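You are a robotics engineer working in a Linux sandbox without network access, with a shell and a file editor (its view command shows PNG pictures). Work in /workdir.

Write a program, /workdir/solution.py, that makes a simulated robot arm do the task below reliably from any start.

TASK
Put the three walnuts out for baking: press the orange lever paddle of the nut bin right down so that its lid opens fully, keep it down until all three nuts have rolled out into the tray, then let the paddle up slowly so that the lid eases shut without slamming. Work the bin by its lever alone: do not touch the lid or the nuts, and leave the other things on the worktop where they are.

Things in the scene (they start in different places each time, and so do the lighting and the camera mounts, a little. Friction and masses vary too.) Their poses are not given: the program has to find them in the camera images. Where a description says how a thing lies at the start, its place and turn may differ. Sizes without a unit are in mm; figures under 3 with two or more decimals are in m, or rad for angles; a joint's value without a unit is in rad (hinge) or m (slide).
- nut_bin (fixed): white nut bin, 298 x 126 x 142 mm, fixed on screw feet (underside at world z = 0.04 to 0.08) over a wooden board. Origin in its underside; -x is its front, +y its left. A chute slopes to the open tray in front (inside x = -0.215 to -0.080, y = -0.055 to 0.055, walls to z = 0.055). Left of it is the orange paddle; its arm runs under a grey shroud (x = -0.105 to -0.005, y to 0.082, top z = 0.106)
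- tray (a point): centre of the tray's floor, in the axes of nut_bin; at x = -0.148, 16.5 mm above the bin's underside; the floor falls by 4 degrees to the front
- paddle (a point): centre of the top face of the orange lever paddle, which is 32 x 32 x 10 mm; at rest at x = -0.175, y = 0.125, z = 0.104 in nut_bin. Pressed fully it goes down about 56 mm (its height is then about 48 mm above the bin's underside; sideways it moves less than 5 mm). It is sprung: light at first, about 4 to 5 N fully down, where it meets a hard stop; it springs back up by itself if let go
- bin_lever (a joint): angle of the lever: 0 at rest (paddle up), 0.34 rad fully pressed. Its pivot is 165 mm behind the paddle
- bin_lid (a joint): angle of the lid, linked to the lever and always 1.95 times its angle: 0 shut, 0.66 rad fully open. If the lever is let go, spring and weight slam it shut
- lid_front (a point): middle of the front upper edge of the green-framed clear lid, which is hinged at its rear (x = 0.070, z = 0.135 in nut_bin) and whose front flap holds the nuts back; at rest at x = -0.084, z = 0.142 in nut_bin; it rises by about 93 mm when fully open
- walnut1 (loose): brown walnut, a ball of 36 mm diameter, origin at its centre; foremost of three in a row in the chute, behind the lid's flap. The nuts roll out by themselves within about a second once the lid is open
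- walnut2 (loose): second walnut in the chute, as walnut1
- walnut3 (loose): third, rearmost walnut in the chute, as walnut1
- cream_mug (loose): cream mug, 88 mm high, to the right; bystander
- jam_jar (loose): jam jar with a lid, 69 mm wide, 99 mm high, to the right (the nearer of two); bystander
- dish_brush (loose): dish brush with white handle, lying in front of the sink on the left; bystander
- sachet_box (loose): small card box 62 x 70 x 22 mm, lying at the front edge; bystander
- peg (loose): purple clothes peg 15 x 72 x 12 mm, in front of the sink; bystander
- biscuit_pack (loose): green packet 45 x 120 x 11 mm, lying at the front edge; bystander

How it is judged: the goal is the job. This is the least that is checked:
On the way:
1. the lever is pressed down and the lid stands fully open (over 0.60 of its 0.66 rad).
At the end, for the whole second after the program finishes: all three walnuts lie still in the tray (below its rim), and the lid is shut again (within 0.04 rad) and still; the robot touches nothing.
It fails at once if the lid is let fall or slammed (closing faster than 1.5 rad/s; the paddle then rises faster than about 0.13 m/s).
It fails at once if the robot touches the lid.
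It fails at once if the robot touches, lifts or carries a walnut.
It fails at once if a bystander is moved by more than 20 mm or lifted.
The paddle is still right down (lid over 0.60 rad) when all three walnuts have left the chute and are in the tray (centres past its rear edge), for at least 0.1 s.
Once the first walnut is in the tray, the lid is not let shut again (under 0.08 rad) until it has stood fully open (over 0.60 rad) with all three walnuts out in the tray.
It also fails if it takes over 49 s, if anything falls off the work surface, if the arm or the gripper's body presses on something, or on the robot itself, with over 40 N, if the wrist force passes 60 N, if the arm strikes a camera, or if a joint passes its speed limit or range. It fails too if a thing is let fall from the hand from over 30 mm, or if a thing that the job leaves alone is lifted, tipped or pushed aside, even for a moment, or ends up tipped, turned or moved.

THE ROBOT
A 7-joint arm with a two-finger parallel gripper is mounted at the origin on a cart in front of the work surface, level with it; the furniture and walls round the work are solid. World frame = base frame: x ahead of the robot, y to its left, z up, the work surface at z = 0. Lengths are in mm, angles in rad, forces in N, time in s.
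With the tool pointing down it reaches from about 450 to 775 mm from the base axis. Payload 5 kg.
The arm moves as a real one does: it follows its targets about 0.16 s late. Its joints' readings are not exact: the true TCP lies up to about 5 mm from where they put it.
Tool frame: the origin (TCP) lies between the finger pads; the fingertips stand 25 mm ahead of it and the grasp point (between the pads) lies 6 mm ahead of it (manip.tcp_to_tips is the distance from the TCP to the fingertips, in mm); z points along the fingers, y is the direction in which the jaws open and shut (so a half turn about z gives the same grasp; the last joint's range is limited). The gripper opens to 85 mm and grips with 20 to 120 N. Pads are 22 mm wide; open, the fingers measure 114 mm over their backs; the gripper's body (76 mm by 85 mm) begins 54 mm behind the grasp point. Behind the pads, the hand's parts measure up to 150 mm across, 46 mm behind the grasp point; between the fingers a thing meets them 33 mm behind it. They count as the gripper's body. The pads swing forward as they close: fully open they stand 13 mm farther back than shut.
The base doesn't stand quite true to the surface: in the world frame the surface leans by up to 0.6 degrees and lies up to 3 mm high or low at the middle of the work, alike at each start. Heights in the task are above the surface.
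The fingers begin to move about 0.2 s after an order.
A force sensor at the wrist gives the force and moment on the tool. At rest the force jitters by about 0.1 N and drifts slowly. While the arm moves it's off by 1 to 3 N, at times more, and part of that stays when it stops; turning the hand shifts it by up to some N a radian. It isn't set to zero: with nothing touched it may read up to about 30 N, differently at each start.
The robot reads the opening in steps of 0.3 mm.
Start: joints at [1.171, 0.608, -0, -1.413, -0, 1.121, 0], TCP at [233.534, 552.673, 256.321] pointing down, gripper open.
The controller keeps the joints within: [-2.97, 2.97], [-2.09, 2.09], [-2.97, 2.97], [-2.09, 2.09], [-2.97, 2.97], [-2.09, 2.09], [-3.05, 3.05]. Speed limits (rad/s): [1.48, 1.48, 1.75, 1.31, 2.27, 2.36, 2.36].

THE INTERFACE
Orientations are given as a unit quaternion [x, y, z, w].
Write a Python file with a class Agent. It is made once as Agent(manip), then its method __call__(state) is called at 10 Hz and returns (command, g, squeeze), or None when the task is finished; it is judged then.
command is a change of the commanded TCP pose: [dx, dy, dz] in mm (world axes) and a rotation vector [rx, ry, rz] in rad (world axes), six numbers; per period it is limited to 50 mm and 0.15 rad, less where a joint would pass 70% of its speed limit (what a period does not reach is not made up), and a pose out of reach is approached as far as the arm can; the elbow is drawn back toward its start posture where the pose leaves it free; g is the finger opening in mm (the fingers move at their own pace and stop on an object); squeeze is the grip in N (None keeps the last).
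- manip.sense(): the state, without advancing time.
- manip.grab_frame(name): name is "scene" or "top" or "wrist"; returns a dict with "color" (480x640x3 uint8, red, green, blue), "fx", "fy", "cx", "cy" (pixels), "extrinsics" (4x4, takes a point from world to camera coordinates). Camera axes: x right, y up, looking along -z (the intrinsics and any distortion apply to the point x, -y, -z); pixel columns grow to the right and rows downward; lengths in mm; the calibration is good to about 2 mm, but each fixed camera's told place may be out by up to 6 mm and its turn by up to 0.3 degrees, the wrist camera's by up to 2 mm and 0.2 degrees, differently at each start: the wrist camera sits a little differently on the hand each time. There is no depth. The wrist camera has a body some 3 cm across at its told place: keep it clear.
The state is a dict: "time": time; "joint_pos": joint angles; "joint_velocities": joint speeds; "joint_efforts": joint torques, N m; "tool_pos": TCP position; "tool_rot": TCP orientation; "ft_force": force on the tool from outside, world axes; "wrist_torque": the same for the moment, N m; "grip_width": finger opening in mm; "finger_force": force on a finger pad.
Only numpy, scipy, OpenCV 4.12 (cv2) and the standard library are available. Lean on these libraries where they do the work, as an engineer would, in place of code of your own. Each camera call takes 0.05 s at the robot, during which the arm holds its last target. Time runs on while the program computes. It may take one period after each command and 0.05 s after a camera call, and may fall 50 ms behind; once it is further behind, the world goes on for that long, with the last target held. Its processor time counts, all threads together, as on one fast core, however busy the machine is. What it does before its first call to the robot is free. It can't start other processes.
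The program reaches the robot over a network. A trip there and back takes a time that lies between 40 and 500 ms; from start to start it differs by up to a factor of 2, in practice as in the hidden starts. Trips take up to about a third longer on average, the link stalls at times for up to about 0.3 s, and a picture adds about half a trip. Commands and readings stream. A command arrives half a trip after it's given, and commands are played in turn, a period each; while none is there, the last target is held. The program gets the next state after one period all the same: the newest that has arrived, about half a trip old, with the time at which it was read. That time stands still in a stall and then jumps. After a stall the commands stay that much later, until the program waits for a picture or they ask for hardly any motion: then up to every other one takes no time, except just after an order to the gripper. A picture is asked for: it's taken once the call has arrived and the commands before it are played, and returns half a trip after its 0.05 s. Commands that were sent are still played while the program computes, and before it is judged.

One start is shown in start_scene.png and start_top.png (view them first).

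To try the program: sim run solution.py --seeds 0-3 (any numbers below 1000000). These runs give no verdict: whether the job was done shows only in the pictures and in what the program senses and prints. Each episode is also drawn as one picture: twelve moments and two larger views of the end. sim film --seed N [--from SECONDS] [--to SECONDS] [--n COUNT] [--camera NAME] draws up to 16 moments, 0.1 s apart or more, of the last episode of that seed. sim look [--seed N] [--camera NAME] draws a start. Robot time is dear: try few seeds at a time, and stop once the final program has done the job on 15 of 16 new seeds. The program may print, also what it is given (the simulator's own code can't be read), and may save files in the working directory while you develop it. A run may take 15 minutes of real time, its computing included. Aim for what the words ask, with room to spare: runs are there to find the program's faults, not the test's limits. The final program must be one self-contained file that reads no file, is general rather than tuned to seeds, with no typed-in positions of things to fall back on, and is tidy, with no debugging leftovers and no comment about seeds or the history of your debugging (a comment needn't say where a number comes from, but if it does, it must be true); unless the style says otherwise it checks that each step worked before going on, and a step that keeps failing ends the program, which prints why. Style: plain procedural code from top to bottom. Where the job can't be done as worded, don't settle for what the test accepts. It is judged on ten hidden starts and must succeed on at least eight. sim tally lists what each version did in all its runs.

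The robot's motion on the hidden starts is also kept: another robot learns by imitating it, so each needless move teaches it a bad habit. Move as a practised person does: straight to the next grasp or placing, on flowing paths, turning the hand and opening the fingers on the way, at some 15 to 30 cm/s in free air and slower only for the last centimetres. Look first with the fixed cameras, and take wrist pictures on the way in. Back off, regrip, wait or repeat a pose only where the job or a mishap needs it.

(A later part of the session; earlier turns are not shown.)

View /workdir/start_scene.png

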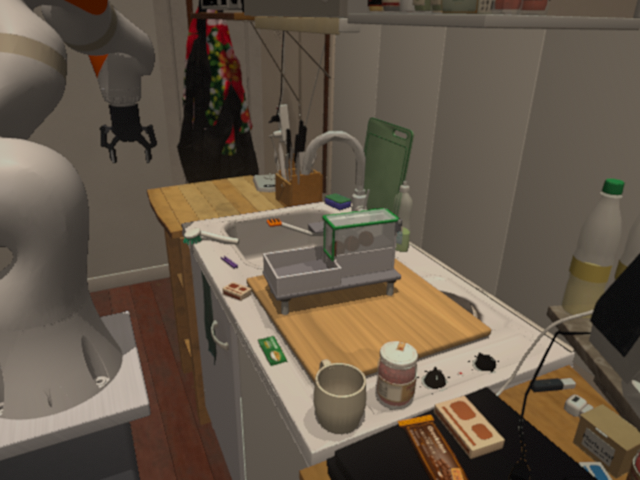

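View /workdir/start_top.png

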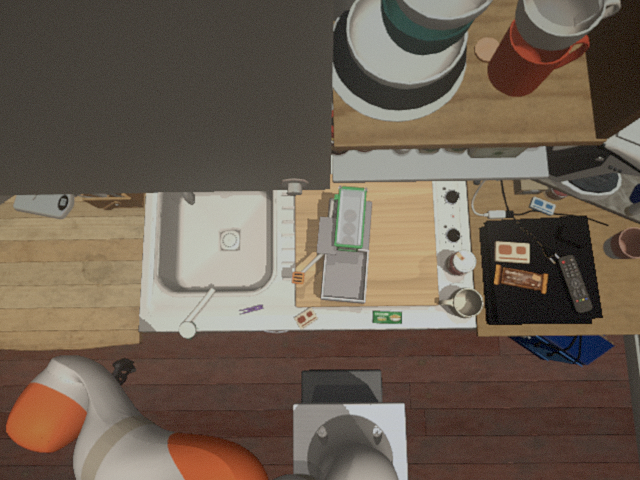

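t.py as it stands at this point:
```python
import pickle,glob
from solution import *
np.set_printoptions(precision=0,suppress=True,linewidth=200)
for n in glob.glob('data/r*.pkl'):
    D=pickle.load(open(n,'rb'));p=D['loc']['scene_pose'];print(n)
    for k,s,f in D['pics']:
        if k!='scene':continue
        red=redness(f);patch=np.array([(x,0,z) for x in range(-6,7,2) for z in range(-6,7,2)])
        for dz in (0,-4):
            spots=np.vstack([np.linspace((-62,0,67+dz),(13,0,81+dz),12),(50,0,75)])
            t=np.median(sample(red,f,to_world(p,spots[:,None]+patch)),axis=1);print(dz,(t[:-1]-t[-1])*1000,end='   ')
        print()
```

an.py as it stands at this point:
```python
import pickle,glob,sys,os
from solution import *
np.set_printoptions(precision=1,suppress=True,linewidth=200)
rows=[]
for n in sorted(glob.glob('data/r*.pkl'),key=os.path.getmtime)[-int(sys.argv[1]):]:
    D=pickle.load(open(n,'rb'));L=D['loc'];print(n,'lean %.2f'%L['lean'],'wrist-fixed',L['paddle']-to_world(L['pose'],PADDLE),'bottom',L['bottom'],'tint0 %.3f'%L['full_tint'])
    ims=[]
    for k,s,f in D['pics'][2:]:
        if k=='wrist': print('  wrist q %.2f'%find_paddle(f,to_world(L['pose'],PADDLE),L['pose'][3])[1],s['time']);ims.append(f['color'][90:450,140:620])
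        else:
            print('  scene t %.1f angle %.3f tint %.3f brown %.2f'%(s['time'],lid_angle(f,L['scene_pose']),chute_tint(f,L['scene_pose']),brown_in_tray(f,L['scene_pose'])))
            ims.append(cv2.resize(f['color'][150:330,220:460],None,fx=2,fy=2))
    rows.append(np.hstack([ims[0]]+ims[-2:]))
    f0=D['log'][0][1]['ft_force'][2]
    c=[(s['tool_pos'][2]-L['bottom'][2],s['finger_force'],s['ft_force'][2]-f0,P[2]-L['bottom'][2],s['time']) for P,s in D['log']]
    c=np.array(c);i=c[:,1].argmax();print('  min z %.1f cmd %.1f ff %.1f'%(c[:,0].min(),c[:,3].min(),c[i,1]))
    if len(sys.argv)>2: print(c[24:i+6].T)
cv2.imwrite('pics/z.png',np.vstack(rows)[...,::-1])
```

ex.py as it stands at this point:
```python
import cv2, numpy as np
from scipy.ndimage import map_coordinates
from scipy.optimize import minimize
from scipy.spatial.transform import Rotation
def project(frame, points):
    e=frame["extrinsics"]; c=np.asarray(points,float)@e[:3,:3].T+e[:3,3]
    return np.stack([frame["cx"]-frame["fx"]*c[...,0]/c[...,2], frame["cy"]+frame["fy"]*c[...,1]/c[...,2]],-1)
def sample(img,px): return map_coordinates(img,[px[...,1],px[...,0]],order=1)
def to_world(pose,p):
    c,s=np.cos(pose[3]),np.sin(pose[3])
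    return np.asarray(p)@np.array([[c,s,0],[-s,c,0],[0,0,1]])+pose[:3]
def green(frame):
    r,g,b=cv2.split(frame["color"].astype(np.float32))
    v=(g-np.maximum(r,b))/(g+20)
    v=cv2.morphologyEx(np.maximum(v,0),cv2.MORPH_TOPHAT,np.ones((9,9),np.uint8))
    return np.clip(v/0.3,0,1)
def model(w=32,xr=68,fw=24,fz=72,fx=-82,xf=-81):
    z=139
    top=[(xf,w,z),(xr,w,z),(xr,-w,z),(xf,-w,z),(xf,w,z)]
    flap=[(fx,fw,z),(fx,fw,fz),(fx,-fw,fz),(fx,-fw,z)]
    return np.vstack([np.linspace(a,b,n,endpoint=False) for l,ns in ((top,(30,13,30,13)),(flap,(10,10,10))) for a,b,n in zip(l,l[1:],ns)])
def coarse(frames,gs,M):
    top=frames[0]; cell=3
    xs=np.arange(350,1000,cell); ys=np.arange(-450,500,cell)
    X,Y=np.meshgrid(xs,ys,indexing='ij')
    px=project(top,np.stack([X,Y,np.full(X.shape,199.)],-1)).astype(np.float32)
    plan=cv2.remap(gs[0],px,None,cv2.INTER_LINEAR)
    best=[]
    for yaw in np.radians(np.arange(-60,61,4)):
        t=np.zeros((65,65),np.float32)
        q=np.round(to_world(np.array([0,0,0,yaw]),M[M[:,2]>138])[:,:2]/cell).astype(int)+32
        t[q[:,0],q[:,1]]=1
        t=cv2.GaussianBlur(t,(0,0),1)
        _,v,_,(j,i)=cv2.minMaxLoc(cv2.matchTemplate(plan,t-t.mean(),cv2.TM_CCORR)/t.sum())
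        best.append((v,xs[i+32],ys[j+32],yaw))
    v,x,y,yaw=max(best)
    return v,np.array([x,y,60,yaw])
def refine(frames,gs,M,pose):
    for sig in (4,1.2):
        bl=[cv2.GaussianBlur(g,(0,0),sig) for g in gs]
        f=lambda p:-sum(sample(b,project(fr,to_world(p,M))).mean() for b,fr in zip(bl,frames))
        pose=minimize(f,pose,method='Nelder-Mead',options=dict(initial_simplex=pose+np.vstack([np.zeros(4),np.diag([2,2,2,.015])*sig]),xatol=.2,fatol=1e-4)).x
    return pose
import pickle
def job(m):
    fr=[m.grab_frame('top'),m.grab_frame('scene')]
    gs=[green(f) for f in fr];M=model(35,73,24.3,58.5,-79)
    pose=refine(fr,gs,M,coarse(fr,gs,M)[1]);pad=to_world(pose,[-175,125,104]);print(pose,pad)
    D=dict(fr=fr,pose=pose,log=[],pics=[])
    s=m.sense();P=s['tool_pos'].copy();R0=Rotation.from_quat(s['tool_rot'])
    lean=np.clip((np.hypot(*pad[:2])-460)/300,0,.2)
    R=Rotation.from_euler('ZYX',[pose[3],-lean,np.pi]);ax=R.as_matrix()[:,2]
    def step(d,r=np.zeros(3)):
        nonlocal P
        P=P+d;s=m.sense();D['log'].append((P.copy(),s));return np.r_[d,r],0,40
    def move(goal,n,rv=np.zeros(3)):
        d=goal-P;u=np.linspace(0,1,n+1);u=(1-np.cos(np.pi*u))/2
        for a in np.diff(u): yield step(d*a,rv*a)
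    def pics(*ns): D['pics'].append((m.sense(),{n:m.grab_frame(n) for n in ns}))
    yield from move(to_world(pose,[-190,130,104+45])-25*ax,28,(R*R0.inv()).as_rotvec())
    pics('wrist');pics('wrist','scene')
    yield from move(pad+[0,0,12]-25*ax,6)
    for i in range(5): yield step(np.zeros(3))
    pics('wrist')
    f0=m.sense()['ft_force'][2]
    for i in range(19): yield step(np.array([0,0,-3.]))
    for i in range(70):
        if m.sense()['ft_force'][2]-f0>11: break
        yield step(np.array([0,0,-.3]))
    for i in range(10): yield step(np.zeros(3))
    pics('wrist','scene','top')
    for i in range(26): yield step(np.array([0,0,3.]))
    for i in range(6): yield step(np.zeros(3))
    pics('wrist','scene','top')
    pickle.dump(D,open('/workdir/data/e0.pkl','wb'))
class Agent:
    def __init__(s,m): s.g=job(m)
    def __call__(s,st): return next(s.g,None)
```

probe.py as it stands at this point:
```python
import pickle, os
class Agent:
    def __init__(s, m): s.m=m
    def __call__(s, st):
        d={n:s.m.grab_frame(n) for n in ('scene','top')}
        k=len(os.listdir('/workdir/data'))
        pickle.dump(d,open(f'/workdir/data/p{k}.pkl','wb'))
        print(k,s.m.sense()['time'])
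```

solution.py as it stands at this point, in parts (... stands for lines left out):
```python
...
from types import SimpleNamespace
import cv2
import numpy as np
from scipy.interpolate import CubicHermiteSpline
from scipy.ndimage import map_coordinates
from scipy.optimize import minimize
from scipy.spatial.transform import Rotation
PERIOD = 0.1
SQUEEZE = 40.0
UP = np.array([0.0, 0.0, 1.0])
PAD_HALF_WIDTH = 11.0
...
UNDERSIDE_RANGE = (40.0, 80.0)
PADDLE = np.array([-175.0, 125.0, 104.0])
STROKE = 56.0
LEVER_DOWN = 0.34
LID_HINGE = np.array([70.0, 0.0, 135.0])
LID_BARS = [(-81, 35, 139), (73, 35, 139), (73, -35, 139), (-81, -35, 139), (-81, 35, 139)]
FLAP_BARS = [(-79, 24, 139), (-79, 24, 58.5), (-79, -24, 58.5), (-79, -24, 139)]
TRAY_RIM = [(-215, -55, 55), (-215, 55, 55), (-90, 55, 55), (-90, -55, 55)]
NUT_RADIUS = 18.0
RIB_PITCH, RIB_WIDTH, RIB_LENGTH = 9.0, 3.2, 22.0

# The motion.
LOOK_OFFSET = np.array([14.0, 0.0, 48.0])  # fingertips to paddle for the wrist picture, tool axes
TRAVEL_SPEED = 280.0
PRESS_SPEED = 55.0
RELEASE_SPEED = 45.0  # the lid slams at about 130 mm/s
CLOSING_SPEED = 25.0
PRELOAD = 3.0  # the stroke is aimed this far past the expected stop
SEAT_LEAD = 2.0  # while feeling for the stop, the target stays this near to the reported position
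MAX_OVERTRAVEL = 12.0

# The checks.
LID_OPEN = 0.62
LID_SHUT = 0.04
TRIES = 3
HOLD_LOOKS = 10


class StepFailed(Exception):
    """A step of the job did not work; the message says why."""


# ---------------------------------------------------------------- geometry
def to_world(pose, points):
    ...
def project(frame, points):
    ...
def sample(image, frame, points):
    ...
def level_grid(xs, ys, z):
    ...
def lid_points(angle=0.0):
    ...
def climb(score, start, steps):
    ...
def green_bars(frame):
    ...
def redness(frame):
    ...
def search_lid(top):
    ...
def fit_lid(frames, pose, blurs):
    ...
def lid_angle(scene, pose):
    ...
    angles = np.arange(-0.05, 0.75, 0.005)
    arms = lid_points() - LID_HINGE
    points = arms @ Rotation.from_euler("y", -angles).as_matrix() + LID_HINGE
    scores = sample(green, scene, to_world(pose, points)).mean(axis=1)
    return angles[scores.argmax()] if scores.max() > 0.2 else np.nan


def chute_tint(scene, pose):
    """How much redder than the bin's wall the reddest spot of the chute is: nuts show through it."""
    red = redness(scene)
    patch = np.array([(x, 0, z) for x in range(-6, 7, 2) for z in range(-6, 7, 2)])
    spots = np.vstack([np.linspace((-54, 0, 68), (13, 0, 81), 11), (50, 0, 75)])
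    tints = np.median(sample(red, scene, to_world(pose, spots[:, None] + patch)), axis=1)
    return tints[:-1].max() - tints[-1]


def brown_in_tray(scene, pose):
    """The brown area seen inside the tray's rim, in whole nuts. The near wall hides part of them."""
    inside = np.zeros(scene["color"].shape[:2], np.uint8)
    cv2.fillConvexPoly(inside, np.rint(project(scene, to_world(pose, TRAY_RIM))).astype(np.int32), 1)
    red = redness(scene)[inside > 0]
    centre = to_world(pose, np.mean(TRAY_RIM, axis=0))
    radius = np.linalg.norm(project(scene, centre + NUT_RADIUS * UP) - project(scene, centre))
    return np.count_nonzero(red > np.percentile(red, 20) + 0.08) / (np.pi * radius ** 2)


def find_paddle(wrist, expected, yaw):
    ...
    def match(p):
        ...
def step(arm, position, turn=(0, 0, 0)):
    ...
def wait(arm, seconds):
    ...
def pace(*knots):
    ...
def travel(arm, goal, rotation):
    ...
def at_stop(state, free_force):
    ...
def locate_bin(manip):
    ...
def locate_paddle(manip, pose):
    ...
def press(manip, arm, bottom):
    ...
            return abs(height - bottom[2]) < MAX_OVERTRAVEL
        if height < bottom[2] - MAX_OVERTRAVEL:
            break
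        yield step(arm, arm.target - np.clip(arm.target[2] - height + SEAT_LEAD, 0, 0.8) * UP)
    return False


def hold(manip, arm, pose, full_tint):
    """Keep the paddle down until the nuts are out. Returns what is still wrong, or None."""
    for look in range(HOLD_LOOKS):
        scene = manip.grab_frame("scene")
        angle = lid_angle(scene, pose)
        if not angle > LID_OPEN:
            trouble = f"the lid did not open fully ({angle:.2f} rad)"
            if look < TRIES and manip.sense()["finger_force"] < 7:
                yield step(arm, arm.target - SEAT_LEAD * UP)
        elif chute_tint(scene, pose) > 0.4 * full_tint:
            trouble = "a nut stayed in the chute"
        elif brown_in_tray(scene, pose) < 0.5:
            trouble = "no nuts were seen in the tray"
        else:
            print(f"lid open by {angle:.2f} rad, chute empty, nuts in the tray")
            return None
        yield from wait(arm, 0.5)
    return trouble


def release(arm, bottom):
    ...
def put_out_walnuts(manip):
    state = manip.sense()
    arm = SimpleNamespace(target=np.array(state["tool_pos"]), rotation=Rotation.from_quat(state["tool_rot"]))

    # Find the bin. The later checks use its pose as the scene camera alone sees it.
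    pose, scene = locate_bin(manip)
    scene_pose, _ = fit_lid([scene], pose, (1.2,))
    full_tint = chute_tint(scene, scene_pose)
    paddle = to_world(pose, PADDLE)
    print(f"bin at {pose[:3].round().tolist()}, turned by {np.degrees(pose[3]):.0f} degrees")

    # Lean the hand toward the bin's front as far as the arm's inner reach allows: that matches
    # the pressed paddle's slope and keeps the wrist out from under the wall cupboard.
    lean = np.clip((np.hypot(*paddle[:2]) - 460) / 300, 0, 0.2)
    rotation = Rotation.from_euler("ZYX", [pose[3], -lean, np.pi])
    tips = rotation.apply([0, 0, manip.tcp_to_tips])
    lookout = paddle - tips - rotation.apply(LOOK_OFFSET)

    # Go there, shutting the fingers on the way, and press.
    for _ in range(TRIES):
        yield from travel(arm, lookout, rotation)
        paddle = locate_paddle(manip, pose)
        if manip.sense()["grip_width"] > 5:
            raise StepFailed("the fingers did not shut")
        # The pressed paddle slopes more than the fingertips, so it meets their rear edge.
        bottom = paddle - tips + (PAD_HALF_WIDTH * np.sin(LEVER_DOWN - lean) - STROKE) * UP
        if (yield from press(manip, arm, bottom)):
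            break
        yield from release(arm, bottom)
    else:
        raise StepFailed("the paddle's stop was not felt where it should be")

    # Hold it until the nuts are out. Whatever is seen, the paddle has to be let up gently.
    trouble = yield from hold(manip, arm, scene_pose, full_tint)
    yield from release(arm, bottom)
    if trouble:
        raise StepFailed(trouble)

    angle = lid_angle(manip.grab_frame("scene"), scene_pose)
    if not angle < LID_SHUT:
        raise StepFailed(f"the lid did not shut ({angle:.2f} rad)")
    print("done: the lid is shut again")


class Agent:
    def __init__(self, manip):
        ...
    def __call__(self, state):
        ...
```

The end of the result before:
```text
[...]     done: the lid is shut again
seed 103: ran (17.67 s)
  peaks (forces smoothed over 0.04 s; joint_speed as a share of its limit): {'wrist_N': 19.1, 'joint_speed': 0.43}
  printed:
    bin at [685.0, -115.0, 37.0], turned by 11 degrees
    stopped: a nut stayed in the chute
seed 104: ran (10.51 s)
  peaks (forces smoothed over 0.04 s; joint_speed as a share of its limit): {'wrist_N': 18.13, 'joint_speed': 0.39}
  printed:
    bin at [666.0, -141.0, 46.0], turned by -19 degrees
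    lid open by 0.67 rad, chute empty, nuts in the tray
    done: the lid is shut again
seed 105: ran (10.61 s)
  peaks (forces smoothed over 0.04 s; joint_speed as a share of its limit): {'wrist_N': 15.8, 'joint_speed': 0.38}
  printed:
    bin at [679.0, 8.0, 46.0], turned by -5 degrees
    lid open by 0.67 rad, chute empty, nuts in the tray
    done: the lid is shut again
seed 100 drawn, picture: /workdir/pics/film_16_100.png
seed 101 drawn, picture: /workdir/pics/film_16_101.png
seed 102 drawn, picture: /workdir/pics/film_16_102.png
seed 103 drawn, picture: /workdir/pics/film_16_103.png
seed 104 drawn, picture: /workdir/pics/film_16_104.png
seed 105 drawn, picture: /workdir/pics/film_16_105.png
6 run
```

```bash
cd /workdir; cp pics/film_16_103.png pics/f103.png; cat solution.py tail.py > dev.py; sim run dev.py --seeds 103; cat > t.py <<'E'
import pickle,glob,os
from solution import *
np.set_printoptions(precision=0,suppress=True,linewidth=200)
n=max(glob.glob('data/r*.pkl'),key=os.path.getmtime)
D=pickle.load(open(n,'rb'));p=D['loc']['scene_pose'];print(p,D['loc']['pose'])
xs=np.arange(-230,90,.5);zs=np.arange(150,-20,-.5);X,Z=np.meshgrid(xs,zs);rows=[]
for k,s,f in [q for q in D['pics'] if q[0]=='scene'][:3]:
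    red=redness(f);patch=np.array([(x,0,z) for x in range(-6,7,2) for z in range(-6,7,2)])
    spots=np.vstack([np.linspace((-54,0,68),(13,0,81),11),(50,0,75)])
    t=np.median(sample(red,f,to_world(p,spots[:,None]+patch)),axis=1);print(t*1000)
    a=cv2.remap(f['color'],project(f,to_world(p,np.stack([X,0*X,Z],-1))).astype(np.float32),None,1);g=cv2.GaussianBlur(a.astype(float),(0,0),3)
    c=(g[...,0]-g[...,1])/(g[...,0]+g[...,1])
    for x,_,z in spots: cv2.circle(a,(int((x+230)*2),int((150-z)*2)),2,(0,0,255),-1)
    rows.append(np.hstack([a,cv2.cvtColor(np.clip(80+c*1200,0,255).astype(np.uint8),8)]))
cv2.imwrite('pics/z.png',np.vstack(rows)[...,::-1])
E
python3 t.py
```

View /workdir/pics/f103.png

View /workdir/pics/z.png

```text
seed 103: ran (18.07 s, 0.07 s of it while the program computed)
  peaks (forces smoothed over 0.04 s; joint_speed as a share of its limit): {'wrist_N': 18.79, 'joint_speed': 0.43}
  printed:
    bin at [685.0, -115.0, 37.0], turned by 11 degrees
    stopped: a nut stayed in the chute
    /workdir/data/r685_-115.pkl
seed 103 drawn, picture: /workdir/pics/film_17_103.png
1 run
[ 669. -141.   53.    0.] [ 685. -115.   37.    0.]
[-211.   24.   55.   43.   40.   40.   42.   45.   44.   43.   49.   18.]
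[41. 38. 20. 19. 19. 19. 20. 20. 19. 19. 20. 19.]
[41. 36. 21. 20. 20. 20. 19. 20. 19. 18. 18. 21.]
```

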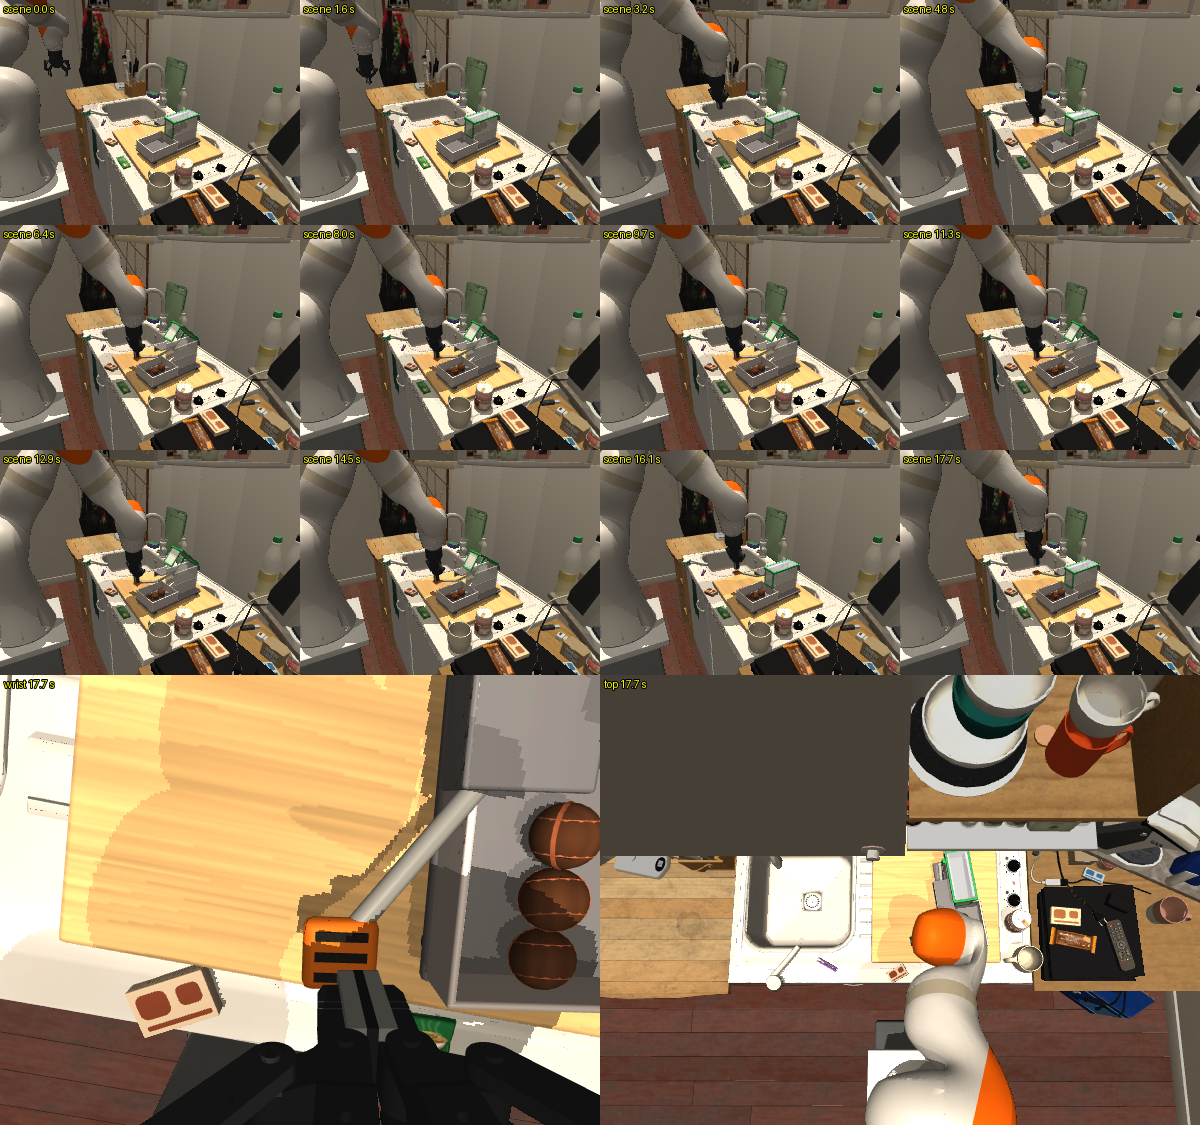

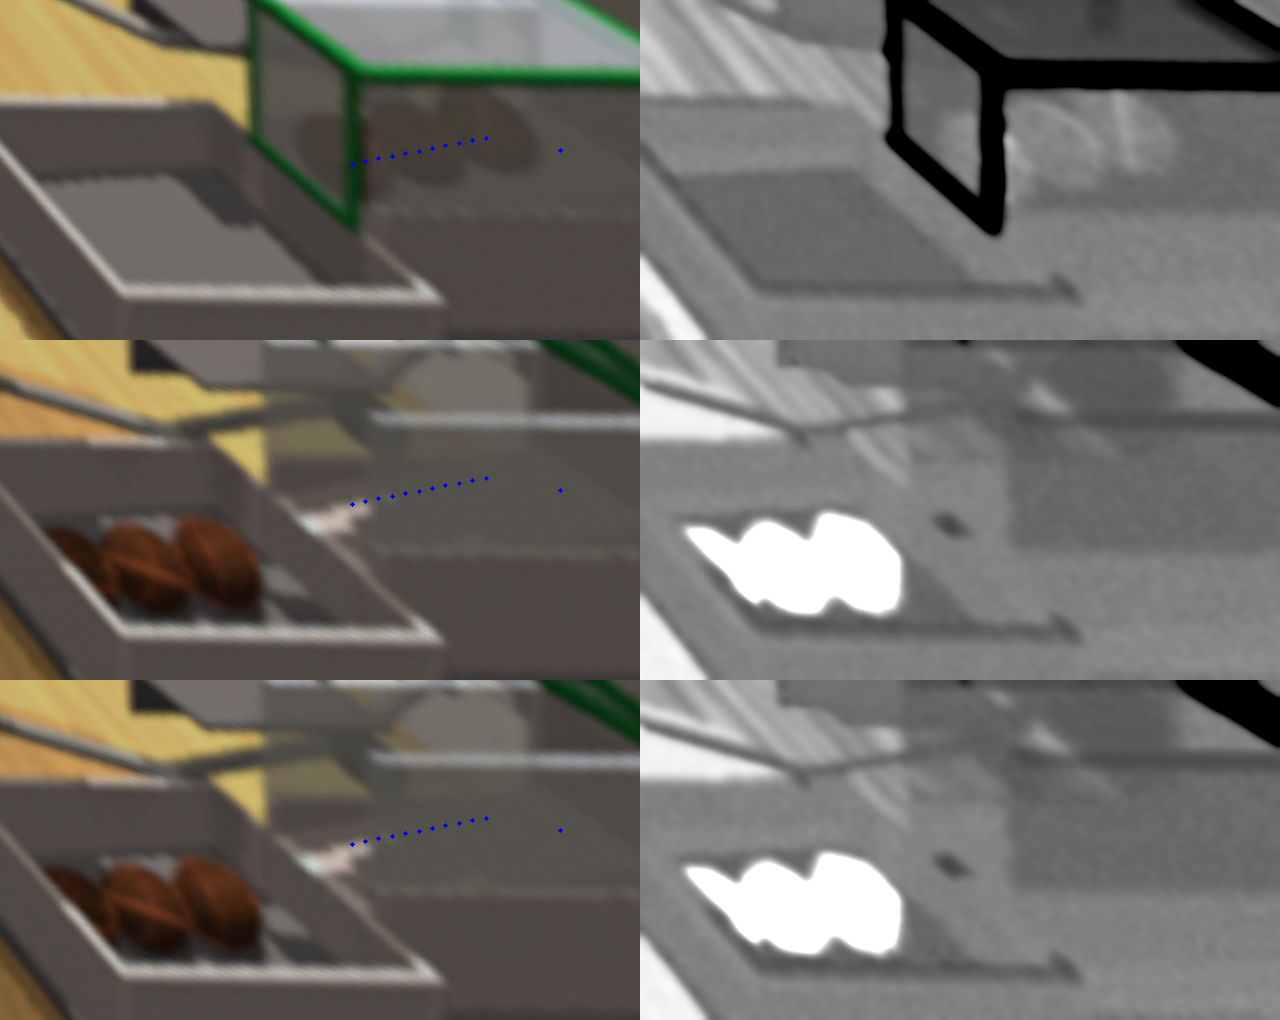

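```bash
cd /workdir; python3 - <<'E'
s=open('solution.py').read()
def r(a,b):
    global s
    assert s.count(a)==1,a
    s=s.replace(a,b)
i=s.index("def chute_tint");j=s.index("def brown_in_tray")
s=s[:i]+'''def chute_brown(scene, pose):
    """The brownest spot along the chute, against the bin's wall. Over 1 means that a nut is there."""
    spots = np.linspace(*CHUTE_LINE, 14)
    patch = np.array([(x, 0, z) for x in range(-6, 7, 2) for z in range(-6, 7, 2)])
    places = to_world(pose, np.vstack([spots, CHUTE_BEHIND_NUTS])[:, None] + patch)
    red = np.median(sample(redness(scene), scene, places), axis=1)

    # Through the clear side wall a nut is only a faint tint; in the open mouth it has its full colour.
    camera = to_world([0, 0, 0, -pose[3]], np.linalg.inv(scene["extrinsics"])[:3, 3] - pose[:3])
    at_wall = spots[:, 0] + (camera[0] - spots[:, 0]) * CHUTE_WALL_FRONT[1] / camera[1]
    nut_red = np.where(at_wall > CHUTE_WALL_FRONT[0] + 12, NUT_TINT, NUT_BROWN)
    return np.max((red[:-1] - red[-1]) / nut_red)


'''+s[j:]
r("np.percentile(red, 20) + 0.08","np.percentile(red, 20) + NUT_BROWN")
r("NUT_RADIUS = 18.0\n","""CHUTE_LINE = [(-76, 0, 64), (13, 0, 81)]
CHUTE_BEHIND_NUTS = (50, 0, 75)
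CHUTE_WALL_FRONT = (-77, -30)
NUT_RADIUS = 18.0
""")
r("LID_SHUT = 0.04\n","LID_SHUT = 0.04\nNUT_BROWN = 0.08  # least extra redness of a nut in plain view\nNUT_TINT = 0.013  # the same through the chute's wall\n")
r("def hold(manip, arm, pose, full_tint)","def hold(manip, arm, pose)")
r("chute_tint(scene, pose) > 0.4 * full_tint","chute_brown(scene, pose) > 1")
r("    full_tint = chute_tint(scene, scene_pose)\n","")
r("scene_pose, full_tint)","scene_pose)")
open('solution.py','w').write(s)
E
cat > t.py <<'E'
import pickle,glob,os
from solution import *
np.set_printoptions(precision=2,suppress=True,linewidth=200)
for n in glob.glob('data/r*.pkl'):
    D=pickle.load(open(n,'rb'));p=D['loc']['scene_pose'];print(n,np.array([chute_brown(f,p) for k,s,f in D['pics'] if k=='scene']))
D=pickle.load(open('data/e0.pkl','rb'));p=fit_lid([D['fr'][1]],D['pose'],(1.2,))[0]
print([chute_brown(f,p) for f in (D['fr'][1],D['pics'][3][1]['scene'])])
for k in range(5):
    d=pickle.load(open(f'data/p{k}.pkl','rb'))
    p,q=fit_lid([d['top'],d['scene']],search_lid(d['top']),(4,1.2));sp,q2=fit_lid([d['scene']],p,(1.2,));print(chute_brown(d['scene'],sp))
E
python3 t.py
```

```text
data/r683_-5.pkl [2.74 0.07 0.07]
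data/r659_-58.pkl [3.45 0.06 0.06]
data/r685_-115.pkl [2.35 0.29 0.26 0.29 0.29 0.29 0.28 0.29 0.29 0.28 0.29]
data/r686_-163.pkl [2.27 0.23 0.14]
data/r696_17.pkl [2.72 0.16 0.32]
[np.float64(2.341901740202537), np.float64(0.27362414850638467)]
2.342897682235791
2.9234565221346345
2.208930798448049
2.6763479870099287
2.1736778032321196
```

```bash
cd /workdir; sim run solution.py --seeds 200-207 | grep -v printed: | sed 's/(forces.*limit)//'
```

```text
seed 200: ran (10.77 s)
  peaks : {'wrist_N': 28.66, 'joint_speed': 0.33}
    bin at [703.0, -57.0, 49.0], turned by -17 degrees
    lid open by 0.69 rad, chute empty, nuts in the tray
    done: the lid is shut again
seed 201: ran (9.97 s)
  peaks : {'wrist_N': 21.24, 'joint_speed': 0.41}
    bin at [683.0, -42.0, 60.0], turned by -0 degrees
    lid open by 0.69 rad, chute empty, nuts in the tray
    done: the lid is shut again
seed 202: ran (10.04 s)
  peaks : {'wrist_N': 16.23, 'joint_speed': 0.39}
    bin at [668.0, -30.0, 68.0], turned by 2 degrees
    lid open by 0.68 rad, chute empty, nuts in the tray
    done: the lid is shut again
seed 203: ran (10.33 s)
  peaks : {'wrist_N': 24.33, 'joint_speed': 0.31}
    bin at [732.0, -67.0, 42.0], turned by -15 degrees
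    lid open by 0.68 rad, chute empty, nuts in the tray
    done: the lid is shut again
seed 204: ran (9.77 s)
  peaks : {'wrist_N': 21.06, 'joint_speed': 0.29}
    bin at [698.0, 13.0, 65.0], turned by -16 degrees
    lid open by 0.68 rad, chute empty, nuts in the tray
    done: the lid is shut again
seed 205: ran (10.22 s)
  peaks : {'wrist_N': 17.38, 'joint_speed': 0.26}
    bin at [730.0, -8.0, 78.0], turned by -16 degrees
    lid open by 0.68 rad, chute empty, nuts in the tray
    done: the lid is shut again
seed 206: ran (10.76 s)
  peaks : {'wrist_N': 19.78, 'joint_speed': 0.31}
    bin at [724.0, -38.0, 80.0], turned by -12 degrees
    lid open by 0.68 rad, chute empty, nuts in the tray
    done: the lid is shut again
seed 207: ran (10.4 s)
  peaks : {'wrist_N': 18.57, 'joint_speed': 0.41}
    bin at [661.0, -166.0, 77.0], turned by -0 degrees
    lid open by 0.68 rad, chute empty, nuts in the tray
    done: the lid is shut again
seed 200 drawn, picture: /workdir/pics/film_25_200.png
seed 201 drawn, picture: /workdir/pics/film_25_201.png
seed 202 drawn, picture: /workdir/pics/film_25_202.png
seed 203 drawn, picture: /workdir/pics/film_25_203.png
seed 204 drawn, picture: /workdir/pics/film_25_204.png
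seed 205 drawn, picture: /workdir/pics/film_25_205.png
seed 206 drawn, picture: /workdir/pics/film_25_206.png
seed 207 drawn, picture: /workdir/pics/film_25_207.png
8 run
```

```bash
cd /workdir; sim run solution.py --seeds 208-215 | grep -v printed: | sed 's/(forces.*limit)//'
python3 -c "
import cv2,glob,numpy as np
ims=[cv2.resize(cv2.imread(glob.glob(f'pics/film_*_{s}.png')[0])[675:],None,fx=.55,fy=.55,interpolation=cv2.INTER_AREA) for s in range(200,216)]
ims+=[ims[0]*0]*2
cv2.imwrite('pics/z.png',np.vstack([np.hstack(ims[i:i+3]) for i in range(0,18,3)]))"; sim tally
```

View /workdir/pics/z.png

View /workdir/pics/film_25_205.png

```text
seed 208: ran (10.74 s)
  peaks : {'wrist_N': 15.74, 'joint_speed': 0.36}
    bin at [736.0, -51.0, 54.0], turned by -2 degrees
    lid open by 0.67 rad, chute empty, nuts in the tray
    done: the lid is shut again
seed 209: ran (10.37 s)
  peaks : {'wrist_N': 17.73, 'joint_speed': 0.32}
    bin at [663.0, -91.0, 74.0], turned by -24 degrees
    lid open by 0.68 rad, chute empty, nuts in the tray
    done: the lid is shut again
seed 210: ran (10.78 s)
  peaks : {'wrist_N': 19.42, 'joint_speed': 0.42}
    bin at [657.0, -143.0, 66.0], turned by -1 degrees
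    lid open by 0.68 rad, chute empty, nuts in the tray
    done: the lid is shut again
seed 211: ran (10.37 s)
  peaks : {'wrist_N': 16.57, 'joint_speed': 0.43}
    bin at [683.0, -131.0, 45.0], turned by 1 degrees
    lid open by 0.68 rad, chute empty, nuts in the tray
    done: the lid is shut again
seed 212: ran (10.92 s)
  peaks : {'wrist_N': 16.25, 'joint_speed': 0.42}
    bin at [697.0, -101.0, 57.0], turned by 6 degrees
    lid open by 0.68 rad, chute empty, nuts in the tray
    done: the lid is shut again
seed 213: ran (11.14 s)
  peaks : {'wrist_N': 18.92, 'joint_speed': 0.37}
    bin at [655.0, -44.0, 50.0], turned by -8 degrees
    lid open by 0.69 rad, chute empty, nuts in the tray
    done: the lid is shut again
seed 214: ran (10.66 s)
  peaks : {'wrist_N': 33.3, 'joint_speed': 0.41}
    bin at [664.0, -98.0, 38.0], turned by 12 degrees
    lid open by 0.70 rad, chute empty, nuts in the tray
    done: the lid is shut again
seed 215: ran (10.72 s)
  peaks : {'wrist_N': 19.99, 'joint_speed': 0.42}
    bin at [729.0, -141.0, 82.0], turned by 10 degrees
    lid open by 0.68 rad, chute empty, nuts in the tray
    done: the lid is shut again
seed 208 drawn, picture: /workdir/pics/film_33_208.png
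seed 209 drawn, picture: /workdir/pics/film_33_209.png
seed 210 drawn, picture: /workdir/pics/film_33_210.png
seed 211 drawn, picture: /workdir/pics/film_33_211.png
seed 212 drawn, picture: /workdir/pics/film_33_212.png
seed 213 drawn, picture: /workdir/pics/film_33_213.png
seed 214 drawn, picture: /workdir/pics/film_33_214.png
seed 215 drawn, picture: /workdir/pics/film_33_215.png
8 run
version 1, probe.py: 1 runs, on seeds 0; peak wrist force 0 N, highest fall 0 mm, largest shift of a thing to be left alone 0 mm
version 2, probe.py: 4 runs, on seeds 3,6-7,14; peak wrist force 0 N, highest fall 0 mm, largest shift of a thing to be left alone 0 mm
version 3, ex.py: 1 runs, on seeds 0; peak wrist force 19 N, highest fall 17 mm, largest shift of a thing to be left alone 0 mm
version 4, dev.py: 4 runs, on seeds 6-9; peak wrist force 19 N, highest fall 18 mm, largest shift of a thing to be left alone 0 mm
version 5, solution.py: 6 runs, on seeds 100-105; peak wrist force 25 N, highest fall 19 mm, largest shift of a thing to be left alone 0 mm
version 6, dev.py: 1 runs, on seeds 103; peak wrist force 19 N, highest fall 13 mm, largest shift of a thing to be left alone 0 mm
version 7, solution.py as it stands: 16 runs, on seeds 200-215; peak wrist force 33 N, highest fall 19 mm, largest shift of a thing to be left alone 0 mm
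```

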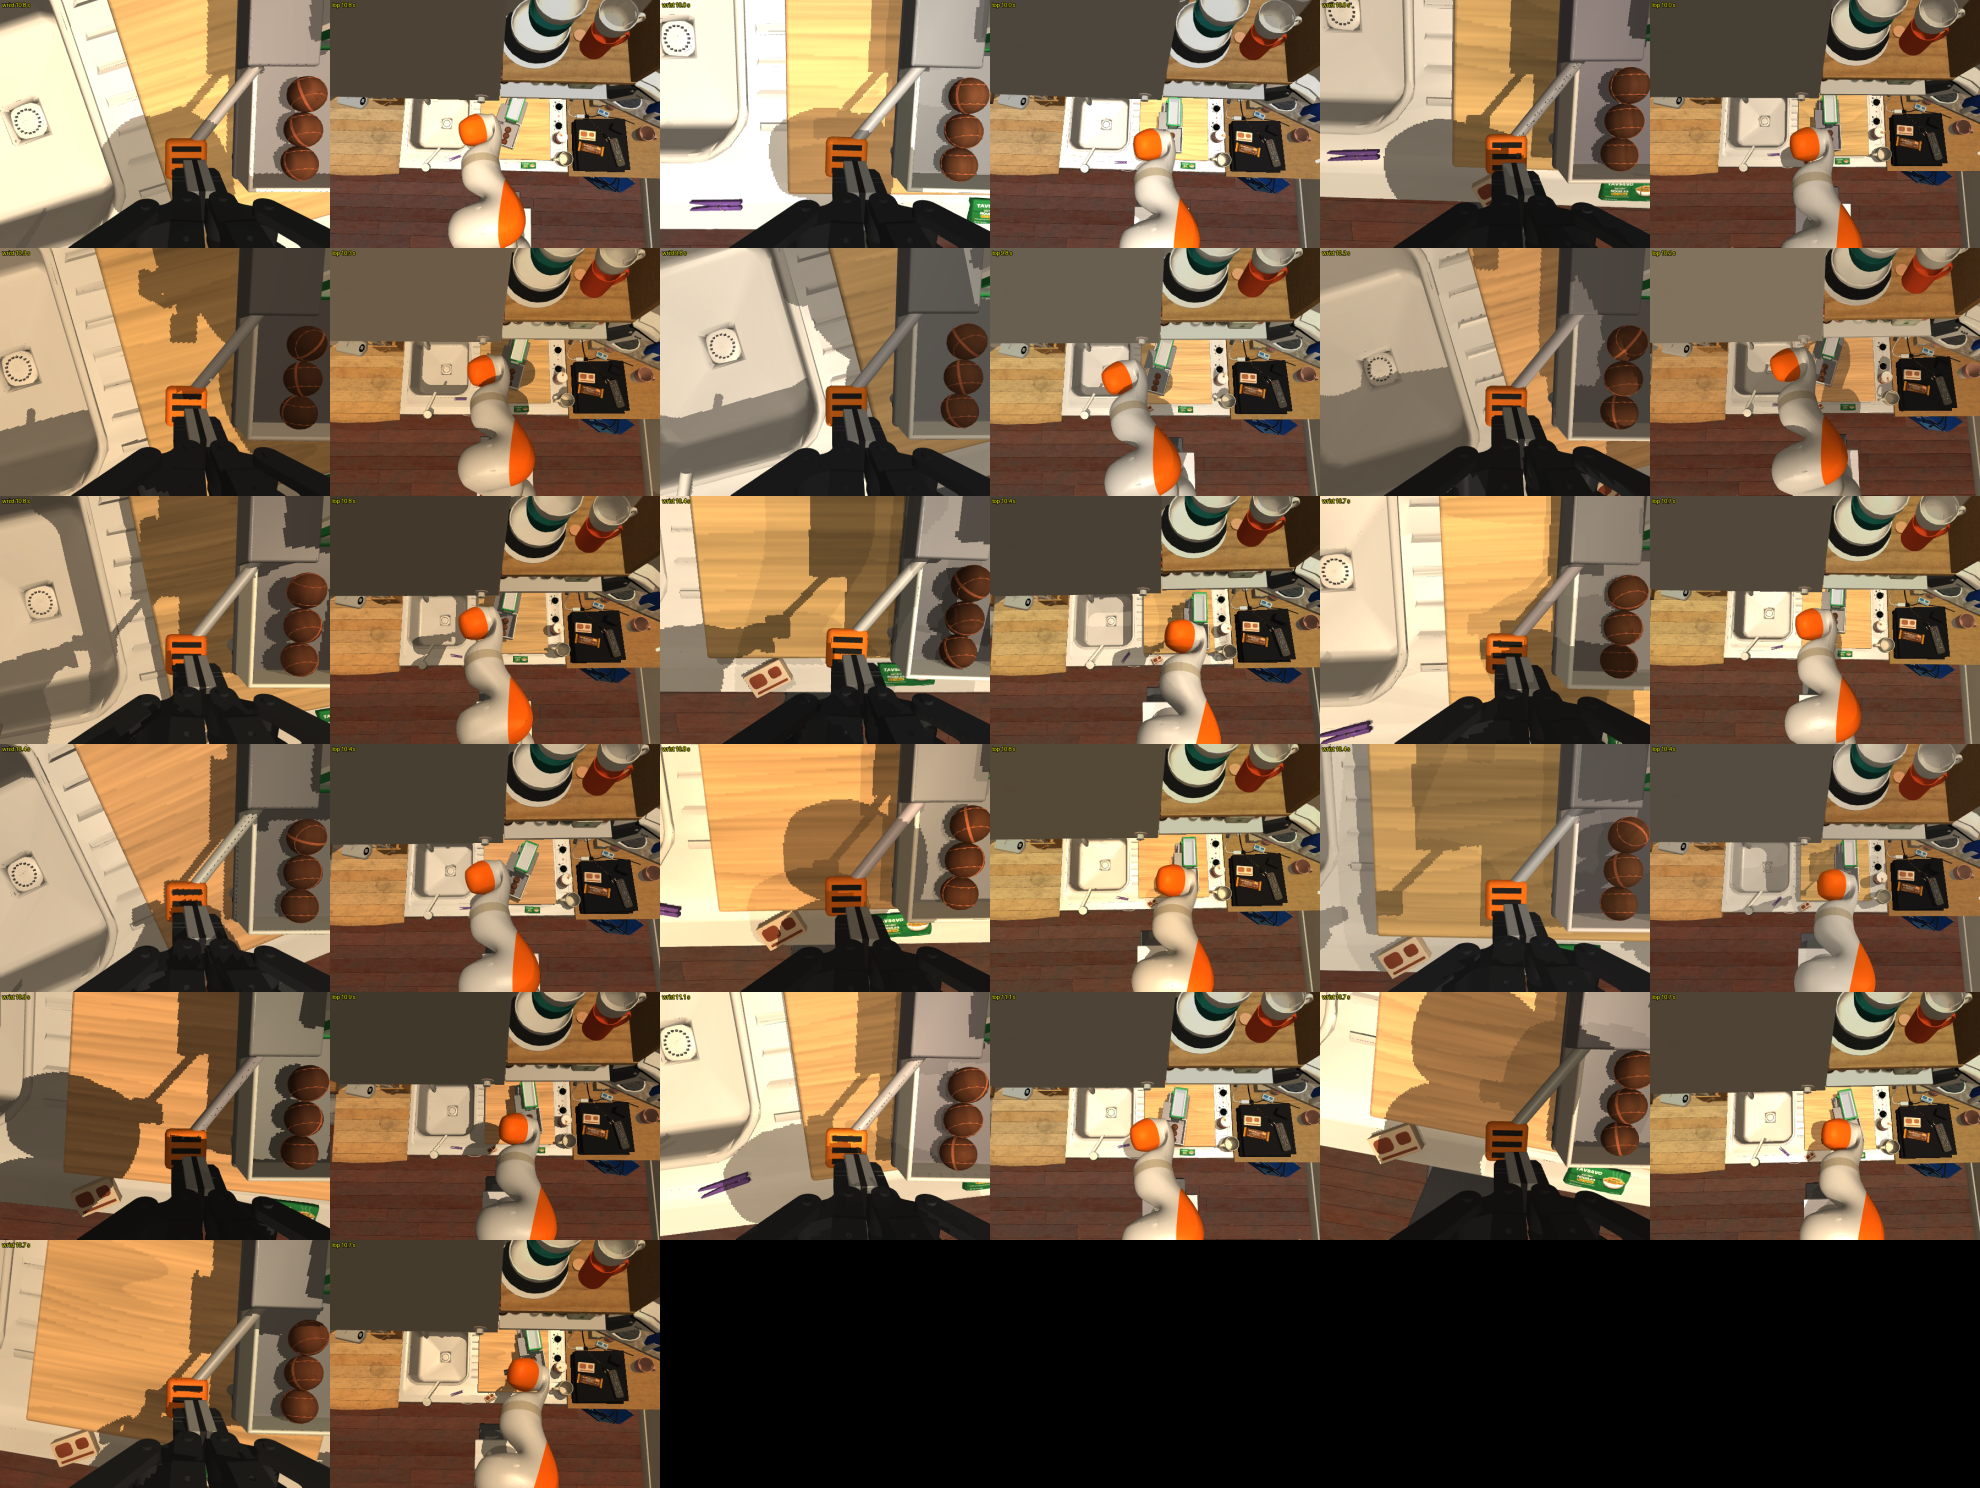

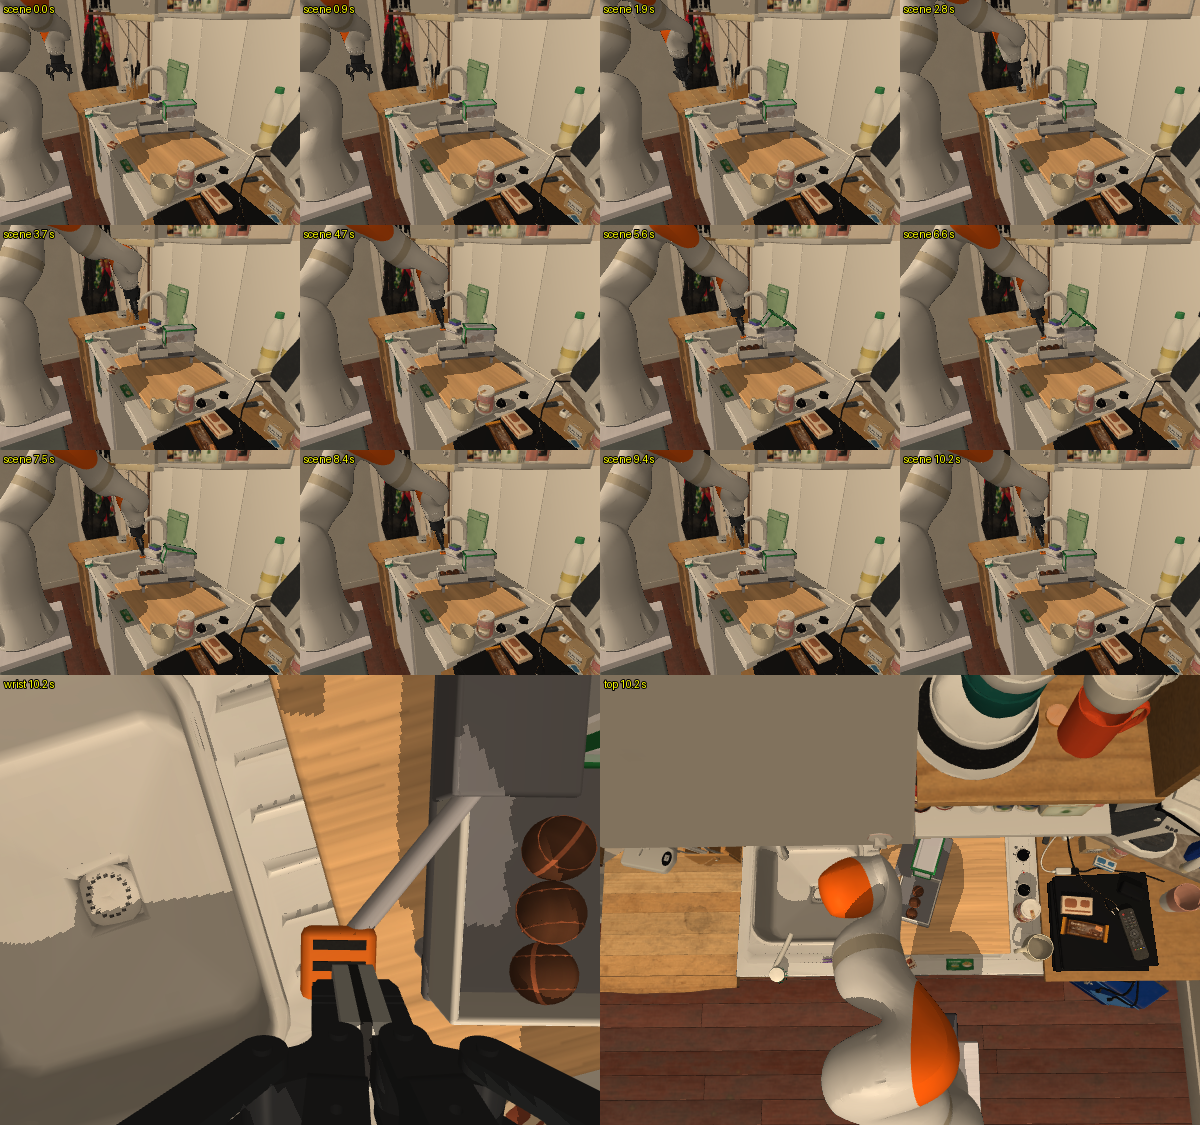

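```bash
cd /workdir; rm -rf probe.py per.py ex.py dev.py tail.py t.py an.py data looks __pycache__; ls; sed -n '/^def hold/,$p' solution.py; sim tally | tail -1
```

```text
pics
solution.py
start_scene.png
start_top.png
def hold(manip, arm, pose):
    """Keep the paddle down until the nuts are out. Returns what is still wrong, or None."""
    for look in range(HOLD_LOOKS):
        scene = manip.grab_frame("scene")
        angle = lid_angle(scene, pose)
        if not angle > LID_OPEN:
            trouble = f"the lid did not open fully ({angle:.2f} rad)"
            if look < TRIES and manip.sense()["finger_force"] < 7:
                yield step(arm, arm.target - SEAT_LEAD * UP)
        elif chute_brown(scene, pose) > 1:
            trouble = "a nut stayed in the chute"
        elif brown_in_tray(scene, pose) < 0.5:
            trouble = "no nuts were seen in the tray"
        else:
            print(f"lid open by {angle:.2f} rad, chute empty, nuts in the tray")
            return None
        yield from wait(arm, 0.5)
    return trouble


def release(arm, bottom):
    """Let the paddle up, slowest as the lid shuts, and go on until the fingers are clear of it."""
    start = arm.target
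    shut = max(bottom[2] - start[2], 0) + STROKE
    for up in pace((0, 0), (6, RELEASE_SPEED), (shut - 14, RELEASE_SPEED), (shut - 3, CLOSING_SPEED),
                   (shut + 4, CLOSING_SPEED), (shut + 18, 90), (shut + 32, 0)):
        yield step(arm, start + up * UP)


def put_out_walnuts(manip):
    state = manip.sense()
    arm = SimpleNamespace(target=np.array(state["tool_pos"]), rotation=Rotation.from_quat(state["tool_rot"]))

    # Find the bin. The later checks use its pose as the scene camera alone sees it.
    pose, scene = locate_bin(manip)
    scene_pose, _ = fit_lid([scene], pose, (1.2,))
    paddle = to_world(pose, PADDLE)
    print(f"bin at {pose[:3].round().tolist()}, turned by {np.degrees(pose[3]):.0f} degrees")

    # Lean the hand toward the bin's front as far as the arm's inner reach allows: that matches
    # the pressed paddle's slope and keeps the wrist out from under the wall cupboard.
    lean = np.clip((np.hypot(*paddle[:2]) - 460) / 300, 0, 0.2)
    rotation = Rotation.from_euler("ZYX", [pose[3], -lean, np.pi])
    tips = rotation.apply([0, 0, manip.tcp_to_tips])
    lookout = paddle - tips - rotation.apply(LOOK_OFFSET)

    # Go there, shutting the fingers on the way, and press.
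    for _ in range(TRIES):
        yield from travel(arm, lookout, rotation)
        paddle = locate_paddle(manip, pose)
        if manip.sense()["grip_width"] > 5:
            raise StepFailed("the fingers did not shut")
        # The pressed paddle slopes more than the fingertips, so it meets their rear edge.
        bottom = paddle - tips + (PAD_HALF_WIDTH * np.sin(LEVER_DOWN - lean) - STROKE) * UP
        if (yield from press(manip, arm, bottom)):
            break
        yield from release(arm, bottom)
    else:
        raise StepFailed("the paddle's stop was not felt where it should be")

    # Hold it until the nuts are out. Whatever is seen, the paddle has to be let up gently.
    trouble = yield from hold(manip, arm, scene_pose)
    yield from release(arm, bottom)
    if trouble:
        raise StepFailed(trouble)

    angle = lid_angle(manip.grab_frame("scene"), scene_pose)
    if not angle < LID_SHUT:
        raise StepFailed(f"the lid did not shut ({angle:.2f} rad)")
    print("done: the lid is shut again")


class Agent:
    def __init__(self, manip):
        self.commands = put_out_walnuts(manip)

    def __call__(self, state):
        try:
            return next(self.commands, None)
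        except StepFailed as failure:
            print(f"stopped: {failure}")
            return None
version 7, solution.py as it stands: 16 runs, on seeds 200-215; peak wrist force 33 N, highest fall 19 mm, largest shift of a thing to be left alone 0 mm
```

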